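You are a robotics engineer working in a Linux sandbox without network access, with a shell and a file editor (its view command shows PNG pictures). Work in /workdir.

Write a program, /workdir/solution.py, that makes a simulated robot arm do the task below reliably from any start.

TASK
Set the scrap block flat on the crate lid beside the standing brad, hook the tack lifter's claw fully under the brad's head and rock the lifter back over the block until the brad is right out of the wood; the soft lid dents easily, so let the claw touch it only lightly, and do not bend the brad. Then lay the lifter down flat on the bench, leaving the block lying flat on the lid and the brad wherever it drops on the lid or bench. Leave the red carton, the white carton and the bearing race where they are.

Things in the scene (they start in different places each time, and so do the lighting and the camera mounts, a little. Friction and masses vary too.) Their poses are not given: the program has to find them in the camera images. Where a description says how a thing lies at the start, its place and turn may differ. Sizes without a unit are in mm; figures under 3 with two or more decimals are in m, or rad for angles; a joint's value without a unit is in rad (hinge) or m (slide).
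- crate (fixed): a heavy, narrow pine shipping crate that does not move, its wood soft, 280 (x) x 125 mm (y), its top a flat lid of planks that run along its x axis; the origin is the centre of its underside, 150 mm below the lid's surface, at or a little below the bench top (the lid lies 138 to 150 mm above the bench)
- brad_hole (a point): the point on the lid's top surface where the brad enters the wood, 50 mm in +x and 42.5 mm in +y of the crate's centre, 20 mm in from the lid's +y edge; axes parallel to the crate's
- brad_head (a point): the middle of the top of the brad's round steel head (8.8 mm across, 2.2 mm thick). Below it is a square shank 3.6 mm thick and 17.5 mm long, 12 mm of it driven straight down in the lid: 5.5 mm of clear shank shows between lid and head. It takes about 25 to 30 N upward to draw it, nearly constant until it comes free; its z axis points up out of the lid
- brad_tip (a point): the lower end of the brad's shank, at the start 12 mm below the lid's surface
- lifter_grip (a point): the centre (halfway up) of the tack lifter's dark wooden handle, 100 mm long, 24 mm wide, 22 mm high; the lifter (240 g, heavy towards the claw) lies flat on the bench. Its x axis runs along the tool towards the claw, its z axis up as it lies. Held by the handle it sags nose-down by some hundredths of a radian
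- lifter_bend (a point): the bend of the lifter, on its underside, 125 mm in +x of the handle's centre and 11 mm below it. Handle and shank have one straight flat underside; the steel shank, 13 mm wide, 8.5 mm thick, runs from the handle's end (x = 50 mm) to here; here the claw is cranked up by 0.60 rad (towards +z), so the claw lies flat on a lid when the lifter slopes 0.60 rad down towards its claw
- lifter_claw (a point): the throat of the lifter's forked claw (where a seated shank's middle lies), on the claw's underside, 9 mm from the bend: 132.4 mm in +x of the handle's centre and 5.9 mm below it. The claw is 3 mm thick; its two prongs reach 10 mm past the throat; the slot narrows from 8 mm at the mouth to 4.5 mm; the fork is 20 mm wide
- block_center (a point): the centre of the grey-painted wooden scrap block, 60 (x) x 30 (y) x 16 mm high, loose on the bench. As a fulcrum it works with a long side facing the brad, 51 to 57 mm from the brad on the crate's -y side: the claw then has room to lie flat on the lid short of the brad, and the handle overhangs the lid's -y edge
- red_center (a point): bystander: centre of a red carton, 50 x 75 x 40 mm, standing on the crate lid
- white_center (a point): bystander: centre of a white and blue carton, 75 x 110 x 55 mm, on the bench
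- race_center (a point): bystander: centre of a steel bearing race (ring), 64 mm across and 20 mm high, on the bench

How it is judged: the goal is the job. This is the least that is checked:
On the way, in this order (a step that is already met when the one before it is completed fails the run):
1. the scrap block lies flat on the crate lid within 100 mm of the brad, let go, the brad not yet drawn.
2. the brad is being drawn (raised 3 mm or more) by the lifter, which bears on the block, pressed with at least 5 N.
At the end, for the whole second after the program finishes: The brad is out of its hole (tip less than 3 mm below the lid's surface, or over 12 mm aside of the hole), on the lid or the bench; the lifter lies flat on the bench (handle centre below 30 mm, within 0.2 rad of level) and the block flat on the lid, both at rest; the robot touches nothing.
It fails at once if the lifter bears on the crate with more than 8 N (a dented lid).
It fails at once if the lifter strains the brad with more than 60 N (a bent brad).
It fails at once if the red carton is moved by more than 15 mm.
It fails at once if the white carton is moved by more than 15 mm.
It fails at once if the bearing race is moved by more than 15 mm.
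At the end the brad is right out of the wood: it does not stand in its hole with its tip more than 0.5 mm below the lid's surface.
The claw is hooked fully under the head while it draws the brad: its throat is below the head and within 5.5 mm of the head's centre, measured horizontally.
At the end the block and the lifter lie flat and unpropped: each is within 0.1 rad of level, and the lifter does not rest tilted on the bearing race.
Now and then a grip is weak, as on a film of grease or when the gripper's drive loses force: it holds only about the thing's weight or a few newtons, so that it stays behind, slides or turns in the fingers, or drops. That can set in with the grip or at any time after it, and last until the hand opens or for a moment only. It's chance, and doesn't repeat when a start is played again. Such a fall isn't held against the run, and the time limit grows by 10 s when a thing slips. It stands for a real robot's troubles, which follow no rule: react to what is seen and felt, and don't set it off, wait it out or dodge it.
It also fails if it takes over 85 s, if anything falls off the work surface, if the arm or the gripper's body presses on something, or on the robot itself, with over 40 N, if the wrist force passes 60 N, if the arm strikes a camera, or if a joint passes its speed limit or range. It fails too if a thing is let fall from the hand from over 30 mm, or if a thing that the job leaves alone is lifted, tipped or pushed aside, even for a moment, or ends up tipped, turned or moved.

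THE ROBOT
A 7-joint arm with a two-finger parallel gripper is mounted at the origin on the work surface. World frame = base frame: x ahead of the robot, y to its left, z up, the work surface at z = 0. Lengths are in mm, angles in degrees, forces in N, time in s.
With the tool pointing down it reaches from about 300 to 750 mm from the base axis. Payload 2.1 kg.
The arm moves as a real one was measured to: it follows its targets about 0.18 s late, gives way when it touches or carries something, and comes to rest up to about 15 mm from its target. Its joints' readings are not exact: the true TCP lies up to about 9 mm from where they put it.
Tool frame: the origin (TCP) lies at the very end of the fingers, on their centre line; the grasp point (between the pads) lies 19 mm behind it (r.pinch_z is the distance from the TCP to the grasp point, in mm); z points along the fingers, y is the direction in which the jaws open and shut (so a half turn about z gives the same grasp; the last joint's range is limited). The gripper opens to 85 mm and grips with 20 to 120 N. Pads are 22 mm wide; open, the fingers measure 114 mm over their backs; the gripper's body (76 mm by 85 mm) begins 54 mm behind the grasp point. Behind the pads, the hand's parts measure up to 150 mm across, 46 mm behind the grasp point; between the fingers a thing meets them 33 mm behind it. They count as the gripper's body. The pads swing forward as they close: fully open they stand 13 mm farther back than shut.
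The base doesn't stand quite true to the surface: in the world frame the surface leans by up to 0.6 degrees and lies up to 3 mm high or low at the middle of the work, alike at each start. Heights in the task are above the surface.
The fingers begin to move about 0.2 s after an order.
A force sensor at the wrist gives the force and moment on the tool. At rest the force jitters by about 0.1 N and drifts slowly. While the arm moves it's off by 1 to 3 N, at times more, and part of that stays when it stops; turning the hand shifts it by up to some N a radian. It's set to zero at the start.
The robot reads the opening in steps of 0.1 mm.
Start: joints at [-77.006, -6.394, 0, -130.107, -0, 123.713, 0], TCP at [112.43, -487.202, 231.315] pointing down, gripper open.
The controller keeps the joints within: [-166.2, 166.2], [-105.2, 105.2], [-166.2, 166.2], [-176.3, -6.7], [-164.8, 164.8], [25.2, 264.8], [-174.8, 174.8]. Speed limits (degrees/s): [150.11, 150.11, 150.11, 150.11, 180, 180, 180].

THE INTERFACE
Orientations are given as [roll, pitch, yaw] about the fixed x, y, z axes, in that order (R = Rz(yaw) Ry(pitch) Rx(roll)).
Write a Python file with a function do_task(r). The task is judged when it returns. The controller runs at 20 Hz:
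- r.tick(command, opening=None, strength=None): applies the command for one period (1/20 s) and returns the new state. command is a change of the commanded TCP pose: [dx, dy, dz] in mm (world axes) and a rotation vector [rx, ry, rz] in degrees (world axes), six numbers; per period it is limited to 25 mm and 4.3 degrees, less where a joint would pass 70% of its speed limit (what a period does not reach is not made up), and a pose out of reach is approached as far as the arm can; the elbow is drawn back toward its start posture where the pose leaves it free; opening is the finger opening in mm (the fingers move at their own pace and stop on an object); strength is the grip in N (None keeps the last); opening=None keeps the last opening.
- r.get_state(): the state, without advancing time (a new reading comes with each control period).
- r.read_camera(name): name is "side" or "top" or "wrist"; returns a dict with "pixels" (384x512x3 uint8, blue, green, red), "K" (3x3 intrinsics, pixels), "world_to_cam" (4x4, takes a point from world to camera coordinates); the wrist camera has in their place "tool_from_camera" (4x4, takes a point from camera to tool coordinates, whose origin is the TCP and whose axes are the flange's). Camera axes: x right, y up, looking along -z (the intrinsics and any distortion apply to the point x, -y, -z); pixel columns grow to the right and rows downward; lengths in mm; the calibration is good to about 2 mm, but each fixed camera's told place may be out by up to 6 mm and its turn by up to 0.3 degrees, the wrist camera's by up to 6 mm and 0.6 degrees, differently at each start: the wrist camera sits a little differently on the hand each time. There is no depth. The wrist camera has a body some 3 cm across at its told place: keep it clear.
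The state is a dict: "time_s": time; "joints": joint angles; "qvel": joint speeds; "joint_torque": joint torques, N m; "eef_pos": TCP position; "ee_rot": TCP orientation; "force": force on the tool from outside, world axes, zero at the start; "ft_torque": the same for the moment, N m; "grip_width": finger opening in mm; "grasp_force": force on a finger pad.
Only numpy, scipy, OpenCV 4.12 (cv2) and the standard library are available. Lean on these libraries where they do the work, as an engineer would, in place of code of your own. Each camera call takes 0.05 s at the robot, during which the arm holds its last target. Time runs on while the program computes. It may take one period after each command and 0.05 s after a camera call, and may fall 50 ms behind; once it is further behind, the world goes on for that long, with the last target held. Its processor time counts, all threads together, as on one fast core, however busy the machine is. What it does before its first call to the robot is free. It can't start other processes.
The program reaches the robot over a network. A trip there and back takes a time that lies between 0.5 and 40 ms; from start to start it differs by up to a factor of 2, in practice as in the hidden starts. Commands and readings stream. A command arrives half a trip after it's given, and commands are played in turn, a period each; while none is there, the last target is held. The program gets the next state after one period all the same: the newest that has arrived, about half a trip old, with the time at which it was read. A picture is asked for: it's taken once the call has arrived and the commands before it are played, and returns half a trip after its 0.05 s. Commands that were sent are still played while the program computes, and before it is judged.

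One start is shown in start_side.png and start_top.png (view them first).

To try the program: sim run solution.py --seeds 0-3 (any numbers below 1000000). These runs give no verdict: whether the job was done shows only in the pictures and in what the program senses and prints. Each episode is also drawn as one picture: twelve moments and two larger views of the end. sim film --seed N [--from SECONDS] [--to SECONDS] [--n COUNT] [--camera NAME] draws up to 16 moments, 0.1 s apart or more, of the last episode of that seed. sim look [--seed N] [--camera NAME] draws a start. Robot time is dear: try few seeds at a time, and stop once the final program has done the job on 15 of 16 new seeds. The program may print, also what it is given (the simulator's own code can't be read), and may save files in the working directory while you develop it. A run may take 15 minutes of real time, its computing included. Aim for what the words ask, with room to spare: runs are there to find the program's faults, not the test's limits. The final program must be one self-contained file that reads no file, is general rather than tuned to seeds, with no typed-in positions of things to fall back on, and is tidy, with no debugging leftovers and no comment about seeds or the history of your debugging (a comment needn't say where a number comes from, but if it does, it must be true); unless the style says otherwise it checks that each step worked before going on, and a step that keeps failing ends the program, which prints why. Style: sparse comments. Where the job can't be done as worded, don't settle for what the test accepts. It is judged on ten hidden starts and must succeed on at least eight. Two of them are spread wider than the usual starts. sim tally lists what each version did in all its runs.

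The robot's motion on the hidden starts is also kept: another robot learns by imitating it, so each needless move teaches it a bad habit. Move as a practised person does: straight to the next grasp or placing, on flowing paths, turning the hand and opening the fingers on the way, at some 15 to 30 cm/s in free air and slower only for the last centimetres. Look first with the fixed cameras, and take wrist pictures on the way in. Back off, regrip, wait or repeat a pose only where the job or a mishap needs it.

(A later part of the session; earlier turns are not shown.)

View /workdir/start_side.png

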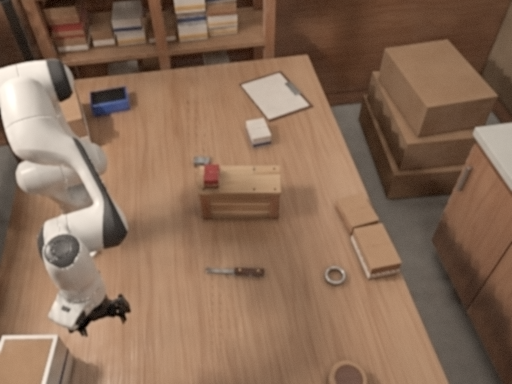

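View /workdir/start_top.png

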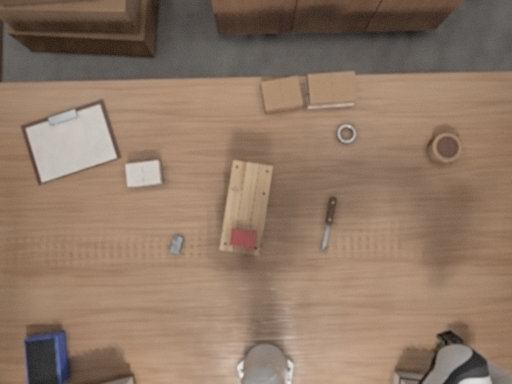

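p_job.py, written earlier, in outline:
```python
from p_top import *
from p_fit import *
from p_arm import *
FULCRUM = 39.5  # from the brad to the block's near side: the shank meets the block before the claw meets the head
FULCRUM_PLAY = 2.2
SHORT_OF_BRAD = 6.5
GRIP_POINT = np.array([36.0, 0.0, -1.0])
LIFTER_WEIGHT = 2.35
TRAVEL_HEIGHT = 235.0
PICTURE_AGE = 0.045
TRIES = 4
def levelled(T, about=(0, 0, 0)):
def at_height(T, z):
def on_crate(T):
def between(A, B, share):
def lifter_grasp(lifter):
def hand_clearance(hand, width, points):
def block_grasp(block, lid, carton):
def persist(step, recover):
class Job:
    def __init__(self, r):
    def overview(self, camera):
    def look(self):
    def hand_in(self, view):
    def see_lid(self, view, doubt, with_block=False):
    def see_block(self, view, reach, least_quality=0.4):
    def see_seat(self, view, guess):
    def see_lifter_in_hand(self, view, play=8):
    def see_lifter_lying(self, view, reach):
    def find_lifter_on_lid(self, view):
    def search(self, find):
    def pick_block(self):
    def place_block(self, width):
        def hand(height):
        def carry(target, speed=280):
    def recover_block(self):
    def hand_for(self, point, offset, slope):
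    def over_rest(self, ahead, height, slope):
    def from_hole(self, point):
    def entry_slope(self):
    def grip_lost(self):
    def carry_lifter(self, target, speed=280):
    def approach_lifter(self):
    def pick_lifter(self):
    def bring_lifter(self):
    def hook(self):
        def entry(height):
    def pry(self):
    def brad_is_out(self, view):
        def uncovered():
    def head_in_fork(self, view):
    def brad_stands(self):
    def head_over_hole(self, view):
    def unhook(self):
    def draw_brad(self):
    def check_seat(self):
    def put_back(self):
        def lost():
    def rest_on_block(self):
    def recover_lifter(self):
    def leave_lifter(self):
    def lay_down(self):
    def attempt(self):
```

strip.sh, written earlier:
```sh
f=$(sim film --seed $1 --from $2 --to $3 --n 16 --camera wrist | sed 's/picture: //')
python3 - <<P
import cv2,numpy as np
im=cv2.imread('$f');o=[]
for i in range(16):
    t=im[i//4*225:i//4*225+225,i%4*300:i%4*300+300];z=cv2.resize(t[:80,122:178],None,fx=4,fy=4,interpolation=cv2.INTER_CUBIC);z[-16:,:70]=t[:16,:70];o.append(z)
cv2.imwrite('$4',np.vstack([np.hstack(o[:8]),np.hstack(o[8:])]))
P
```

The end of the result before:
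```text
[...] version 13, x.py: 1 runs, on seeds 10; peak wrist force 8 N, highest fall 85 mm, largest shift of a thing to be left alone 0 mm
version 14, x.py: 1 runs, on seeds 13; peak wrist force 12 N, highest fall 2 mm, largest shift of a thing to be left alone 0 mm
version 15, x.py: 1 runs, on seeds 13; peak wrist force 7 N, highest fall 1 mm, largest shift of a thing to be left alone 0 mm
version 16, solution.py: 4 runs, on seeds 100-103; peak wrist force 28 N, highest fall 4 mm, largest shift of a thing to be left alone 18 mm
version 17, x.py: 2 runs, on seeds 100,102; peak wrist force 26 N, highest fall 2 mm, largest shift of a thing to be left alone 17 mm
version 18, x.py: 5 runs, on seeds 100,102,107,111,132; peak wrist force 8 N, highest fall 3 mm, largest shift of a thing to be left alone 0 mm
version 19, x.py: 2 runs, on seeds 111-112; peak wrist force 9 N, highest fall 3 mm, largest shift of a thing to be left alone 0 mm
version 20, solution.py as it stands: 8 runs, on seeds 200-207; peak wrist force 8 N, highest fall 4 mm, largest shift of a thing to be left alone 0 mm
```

```bash
cd /workdir && ls -t data | head -20; cat pics.py dbg.py ends.py; bash strip.sh 204 26 31 s1.png
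```

View /workdir/s1.png

```text
run112.pkl
run111.pkl
run102.pkl
run100.pkl
run132.pkl
run107.pkl
start139.pkl
start138.pkl
start137.pkl
start136.pkl
start135.pkl
start134.pkl
start133.pkl
start132.pkl
start131.pkl
start130.pkl
start129.pkl
start128.pkl
start127.pkl
start126.pkl
import pickle,sys
from viz import *
ims=[]
for s,a,b in zip(*[iter(sys.argv[1:])]*3):
    L=pickle.load(open(f'data/run{s}.pkl','rb'))
    for n,p in enumerate(L['pics']):
        if float(a)<p[3]['time_s']<float(b):
            im=p[1]['pixels'].copy();F=[d for d in L['fits'] if d['n']==n];txt=''
            for w in {d['who'] for d in F}:
                d=max([d for d in F if d['who']==w],key=lambda d:d['quality']);uv=View(im,d['K'],d['cam']).project(apply(d['pose'],d['outline'][:,:3]));txt+=' %s %.2f'%(d['who'],d['quality']);print(s,p[3]['time_s'],w,round(d['quality'],2),six(d['args'][0]),six(d['pose']))
                for u,m in zip(uv,d['matched']):cv2.circle(im,tuple(int(x) for x in u.round()),1,(0,255,0) if m else (0,0,255),-1)
            cv2.putText(im,'%s %.1f '%(s,p[3]['time_s'])+txt,(4,370),0,.5,(0,255,255),1);ims.append(im)
sheet(ims,4)
#BEGIN
import pickle as _pk, sys as _sys
_LOG=dict(t=[],pics=[],fits=[]);_A=[]
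_oi=OutlineFit.__init__
def _fi(s,*a,**k):
    _oi(s,*a,**k);_LOG['fits'].append(dict(n=len(_LOG['pics'])-1,px=s.view.pixels,K=s.view.K,cam=s.view.camera,outline=s.outline,args=a[2:],kw=k,pose=s.pose,matched=s.matched,in_view=s.in_view,quality=s.quality,who=_sys._getframe(1).f_code.co_name))
OutlineFit.__init__=_fi
_ai=Arm.__init__
def _a2(s,r):_ai(s,r);_A.append(s)
Arm.__init__=_a2
class _R:
    def __init__(s,r):s.r=r
    def get_state(s):return s.r.get_state()
    def tick(s,*a):
        st=s.r.tick(*a);A=_A[0];_LOG['t'].append((st,A.command,A.path[-3],A.path[-4],A.trim,a[1]));return st
    def read_camera(s,n):
        b=s.r.get_state();p=s.r.read_camera(n);_LOG['pics'].append((n,p,b,s.r.get_state()));return p
_do=do_task
def do_task(r):
    try:_do(_R(r))
    finally:
        key=int(_LOG['pics'][0][1]['pixels'].sum());print('key',key);_pk.dump(_LOG,open(f'/workdir/data/k{key}.pkl','wb'))
import sys,pickle
from viz import *
from plot import plot
ims=[];P=[]
for s in sys.argv[1:]:
    L=pickle.load(open(f'data/run{s}.pkl','rb'));w=[p[1]['pixels'] for p in L['pics'] if p[0]=='wrist']
    im=np.hstack([w[k][:300,176:336] for k in (-4,-3,-1)]).copy();cv2.putText(im,s,(4,16),0,.6,(0,255,255),2);ims.append(im)
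    t=np.array([x[0]['time_s'] for x in L['t']]);F=np.array([x[0]['force'] for x in L['t']]);g=np.arange(4,38,.025)
    P.append((s,np.c_[[np.interp(g,t,F[:,i],right=0) for i in range(3)]].T,-6,14))
sheet(ims,4);plot(P,g,H=130 if len(P)<10 else 100)
```

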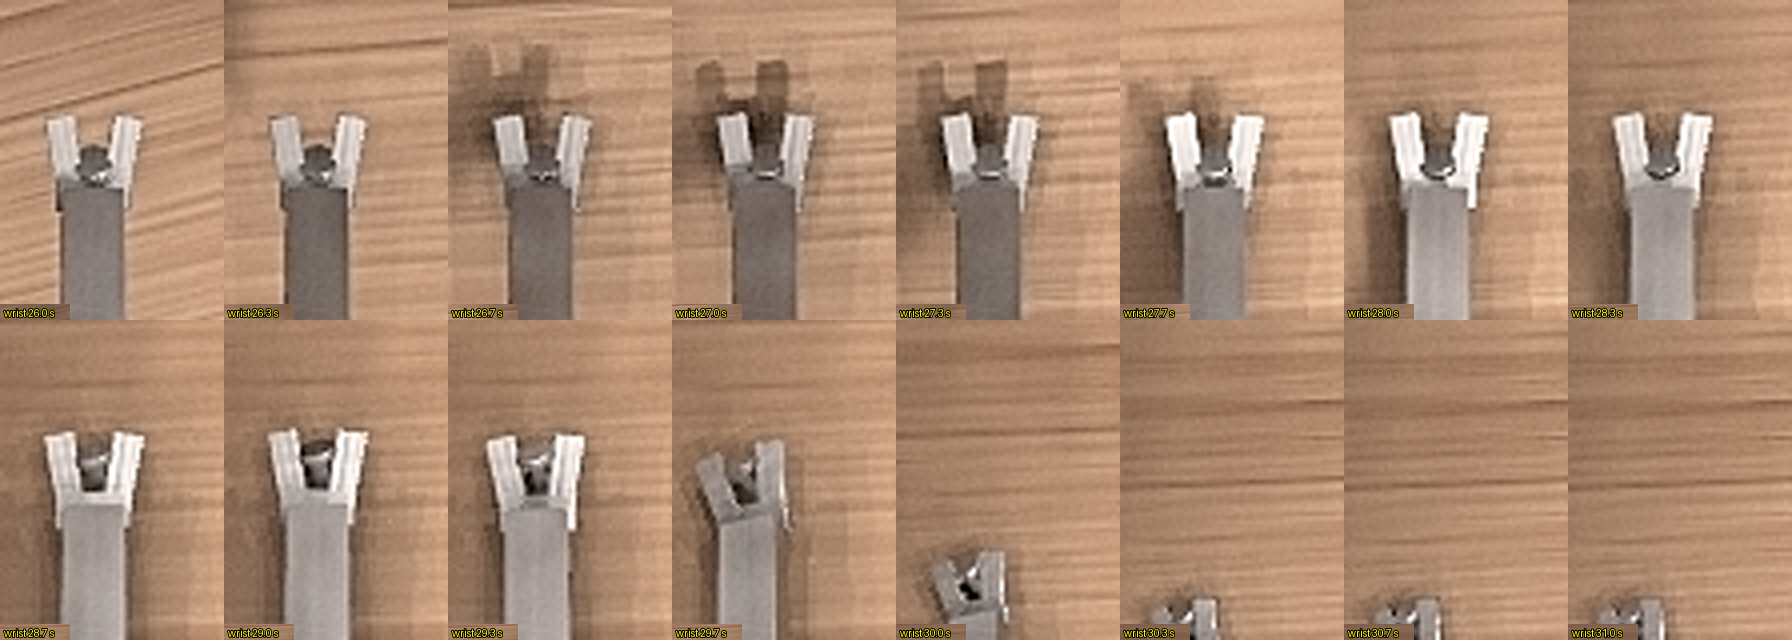

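```bash
cd /workdir && python3 - <<'P'
import pickle,cv2,numpy as np,glob
fs=sorted(glob.glob('data/start*.pkl'));print(len(fs))
d=pickle.load(open(fs[0],'rb'));print(type(d), d.keys() if isinstance(d,dict) else len(d))
ims=[cv2.resize(pickle.load(open(f,'rb'))['top']['pixels'],(320,240),interpolation=cv2.INTER_AREA) for f in fs[:36]]
cv2.imwrite('m.png',np.vstack([np.hstack(ims[i:i+6]) for i in range(0,36,6)]))
P
grep -n "def warmth" -A4 p_top.py; grep -n "def find_lifter" -A45 p_top.py
```

View /workdir/m.png

```text
56
<class 'dict'> dict_keys(['top', 'side', 'wrist', 'state'])
3:def warmth(log_colours):
4-    """High on wood, near zero on steel and grey paint, whatever the light."""
5-    return log_colours[..., 2] - log_colours[..., 0]
6-
7-
66:def find_lifter(lid, top, side):
67-    """The lifter on the bench, where the two fixed cameras agree on it best."""
68-    best, best_score = None, 0.24
69-    for view, other, weight in ((top, side, 1.0), (side, top, 0.85)):
70-        for centre, axis, length, width, _ in grey_blobs(view, 8):
71-            if not (55 < length < 230 and width < 26):
72-                continue
73-            for x, y in (axis, -axis):
74-                score, lifter = match_lifter(view, flat_pose(*centre, 11, np.arctan2(y, x)) @ pose(-94 * X), 60)
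75-                if score > 0 and clearance(lid, apply(lifter, [-40 * X, 40 * X, BEND]), LID_HALF) > 0:
76-                    score += max(match_lifter(other, lifter @ pose(off * Y), 20)[0] for off in range(-18, 19, 4))
77-                    if weight * score > best_score:
78-                        best, best_score = lifter, weight * score
79-    if best is None:
80-        raise Failed("the lifter is not in sight, lying flat")
81-    return best
82-
83-
84-def find_lid(view):
85-    """Fits the lid's outline and nails around the red carton; the frame's origin is the middle of its top."""
86-    step = 2.0
87-    xs, ys = np.arange(150, 850, 4.0), np.arange(-500, 500, 4.0)
88-    flat = view.rectify(pose((0, 0, LID_HEIGHT + 40)), xs, ys)
89-    _, _, _, (col, row) = cv2.minMaxLoc(cv2.GaussianBlur(flat[..., 2] - 2 * flat[..., 1] + flat[..., 0], (0, 0), 5))
90-    best, best_score = None, -np.inf
91-    xs, ys = np.arange(-110, 310, step), np.arange(-130, 130, step)
92-    hx, hy = np.round(LID_HALF / step).astype(int)
93-    for yaw in np.radians(np.arange(-45, 45.1, 1.0)):
94-        frame = flat_pose(150 + 4.0 * col, -500 + 4.0 * row, LID_HEIGHT, yaw)
95-        green = view.rectify(frame, xs, ys)[..., 1].copy()
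96-        gx = cv2.blur(np.clip(cv2.Sobel(green, -1, 1, 0) / 8, -0.04, 0.04), (1, 2 * hy + 1))
97-        gy = cv2.blur(np.clip(cv2.Sobel(green, -1, 0, 1) / 8, -0.04, 0.04), (2 * hx + 1, 1))
98-        dots = np.clip(cv2.medianBlur(cv2.blur(green, (7, 7)), 5) - cv2.blur(green, (3, 3)), 0, 0.2)
99-
100-        def at(image, dx, dy):
101-            return image[hy + dy:len(ys) - hy + dy, hx + dx:len(xs) - hx + dx]
102-
103-        score = at(gx, -hx, 0) - at(gx, hx, 0) + at(gy, 0, -hy) - at(gy, 0, hy)
104-        score = score + 0.1 * sum(at(dots, *np.round(nail[:2] / step).astype(int)) for nail in NAILS)
105-        _, top, _, (i, j) = cv2.minMaxLoc(score)
106-        if top > best_score:
107-            best, best_score = frame @ pose((xs[i + hx], ys[j + hy], 0)), top
108-    if best_score < 0.06:
109-        raise Failed("the crate is not in sight")
110-    return best
```

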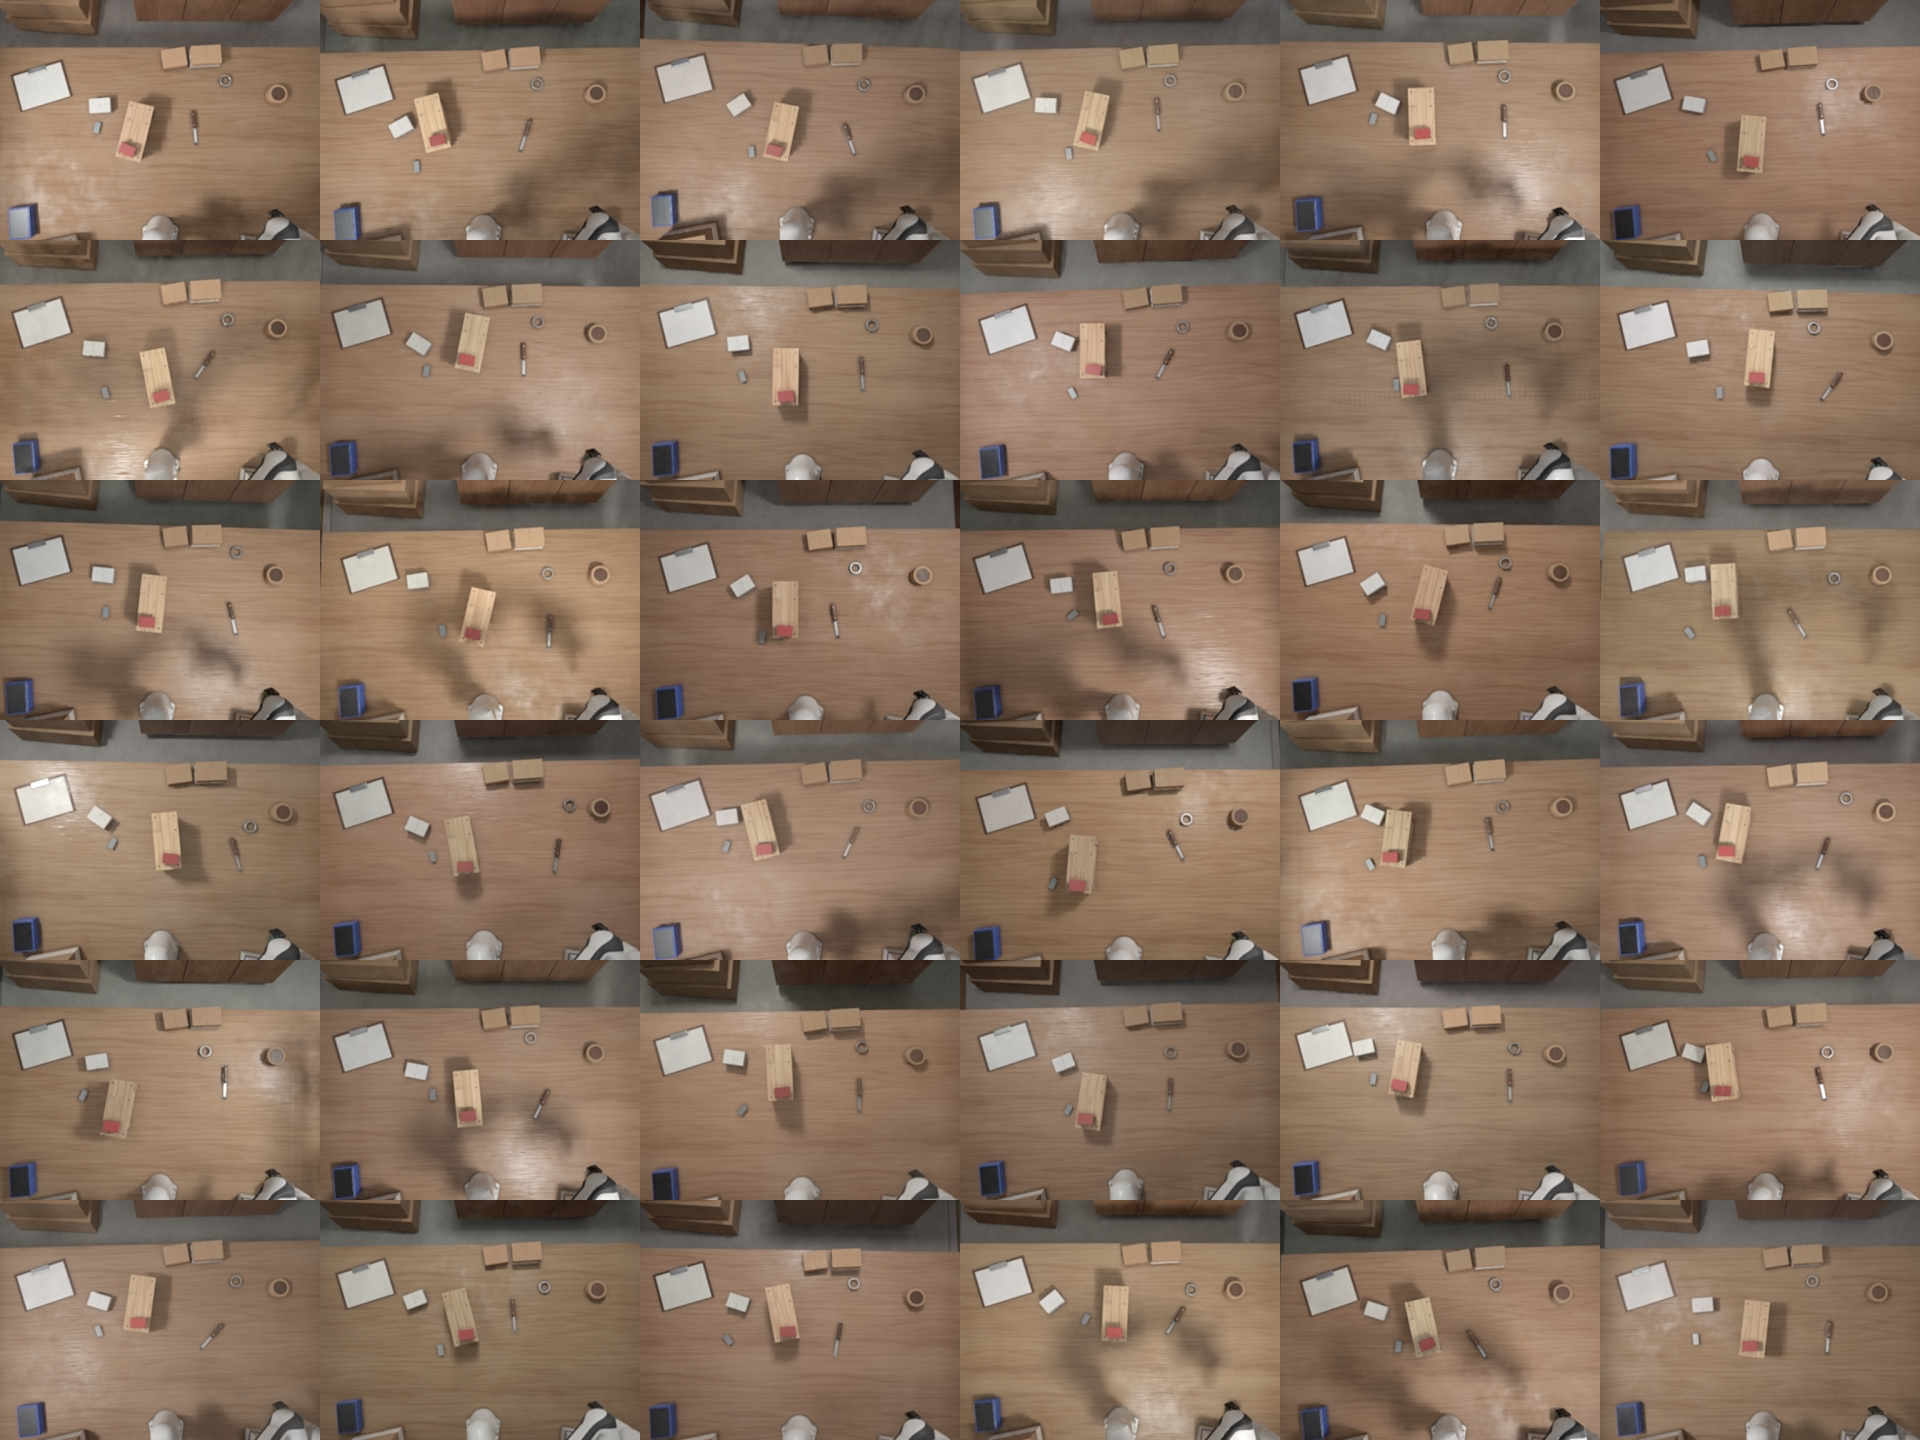

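```bash
cd /workdir && cat > roll.py <<'P'
import pickle,glob,sys
from p_job import *
for f in sys.argv[1:] or sorted(glob.glob('data/run*.pkl')):
    L=pickle.load(open(f,'rb'))
    if not L.get('fits'):continue
    d=L['fits'][-1]
    if d['who']!='see_lifter_lying':continue
    v=View(d['px'],d['K'],d['cam']);o=[]
    for r in (-.25,0,.25):
        F=OutlineFit(v,LIFTER_OUTLINE,d['pose']@pose(rotation=rot(r*X)),[4,4,2,.2,.005,.04],6,(70,0,0));o.append((round(float(F.pose[2,1]),3),round(float(F.quality),2),int(F.matched[-40:].sum())))
    print(f,round(d['quality'],2),o)
P
python3 roll.py; python3 pics.py 102 29.5 40 111 29.5 40 112 29.5 40 107 29.5 40 >/dev/null
```

View /workdir/m.png

```text
data/run100.pkl 0.98 [(0.004, 0.98, 20), (0.011, 0.98, 20), (0.013, 0.98, 20)]
data/run102.pkl 0.47 [(-0.201, 0.77, 20), (-0.198, 0.78, 20), (-0.196, 0.77, 20)]
data/run107.pkl 0.97 [(0.008, 0.97, 20), (0.009, 0.97, 20), (0.012, 0.98, 20)]
data/run11.pkl 0.99 [(-0.013, 0.99, 20), (-0.01, 0.99, 20), (-0.008, 0.99, 20)]
data/run111.pkl 0.93 [(-0.012, 0.93, 20), (-0.008, 0.93, 20), (-0.003, 0.93, 20)]
data/run112.pkl 0.79 [(-0.079, 0.66, 7), (0.036, 0.9, 23), (0.171, 0.55, 5)]
data/run13.pkl 0.96 [(0.023, 0.98, 37), (0.027, 0.98, 37), (0.028, 0.97, 37)]
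data/run132.pkl 0.95 [(-0.117, 0.8, 5), (0.04, 0.96, 19), (0.045, 0.96, 20)]
data/run9.pkl 0.98 [(0.016, 1.0, 20), (0.018, 1.0, 20), (0.021, 1.0, 20)]
```

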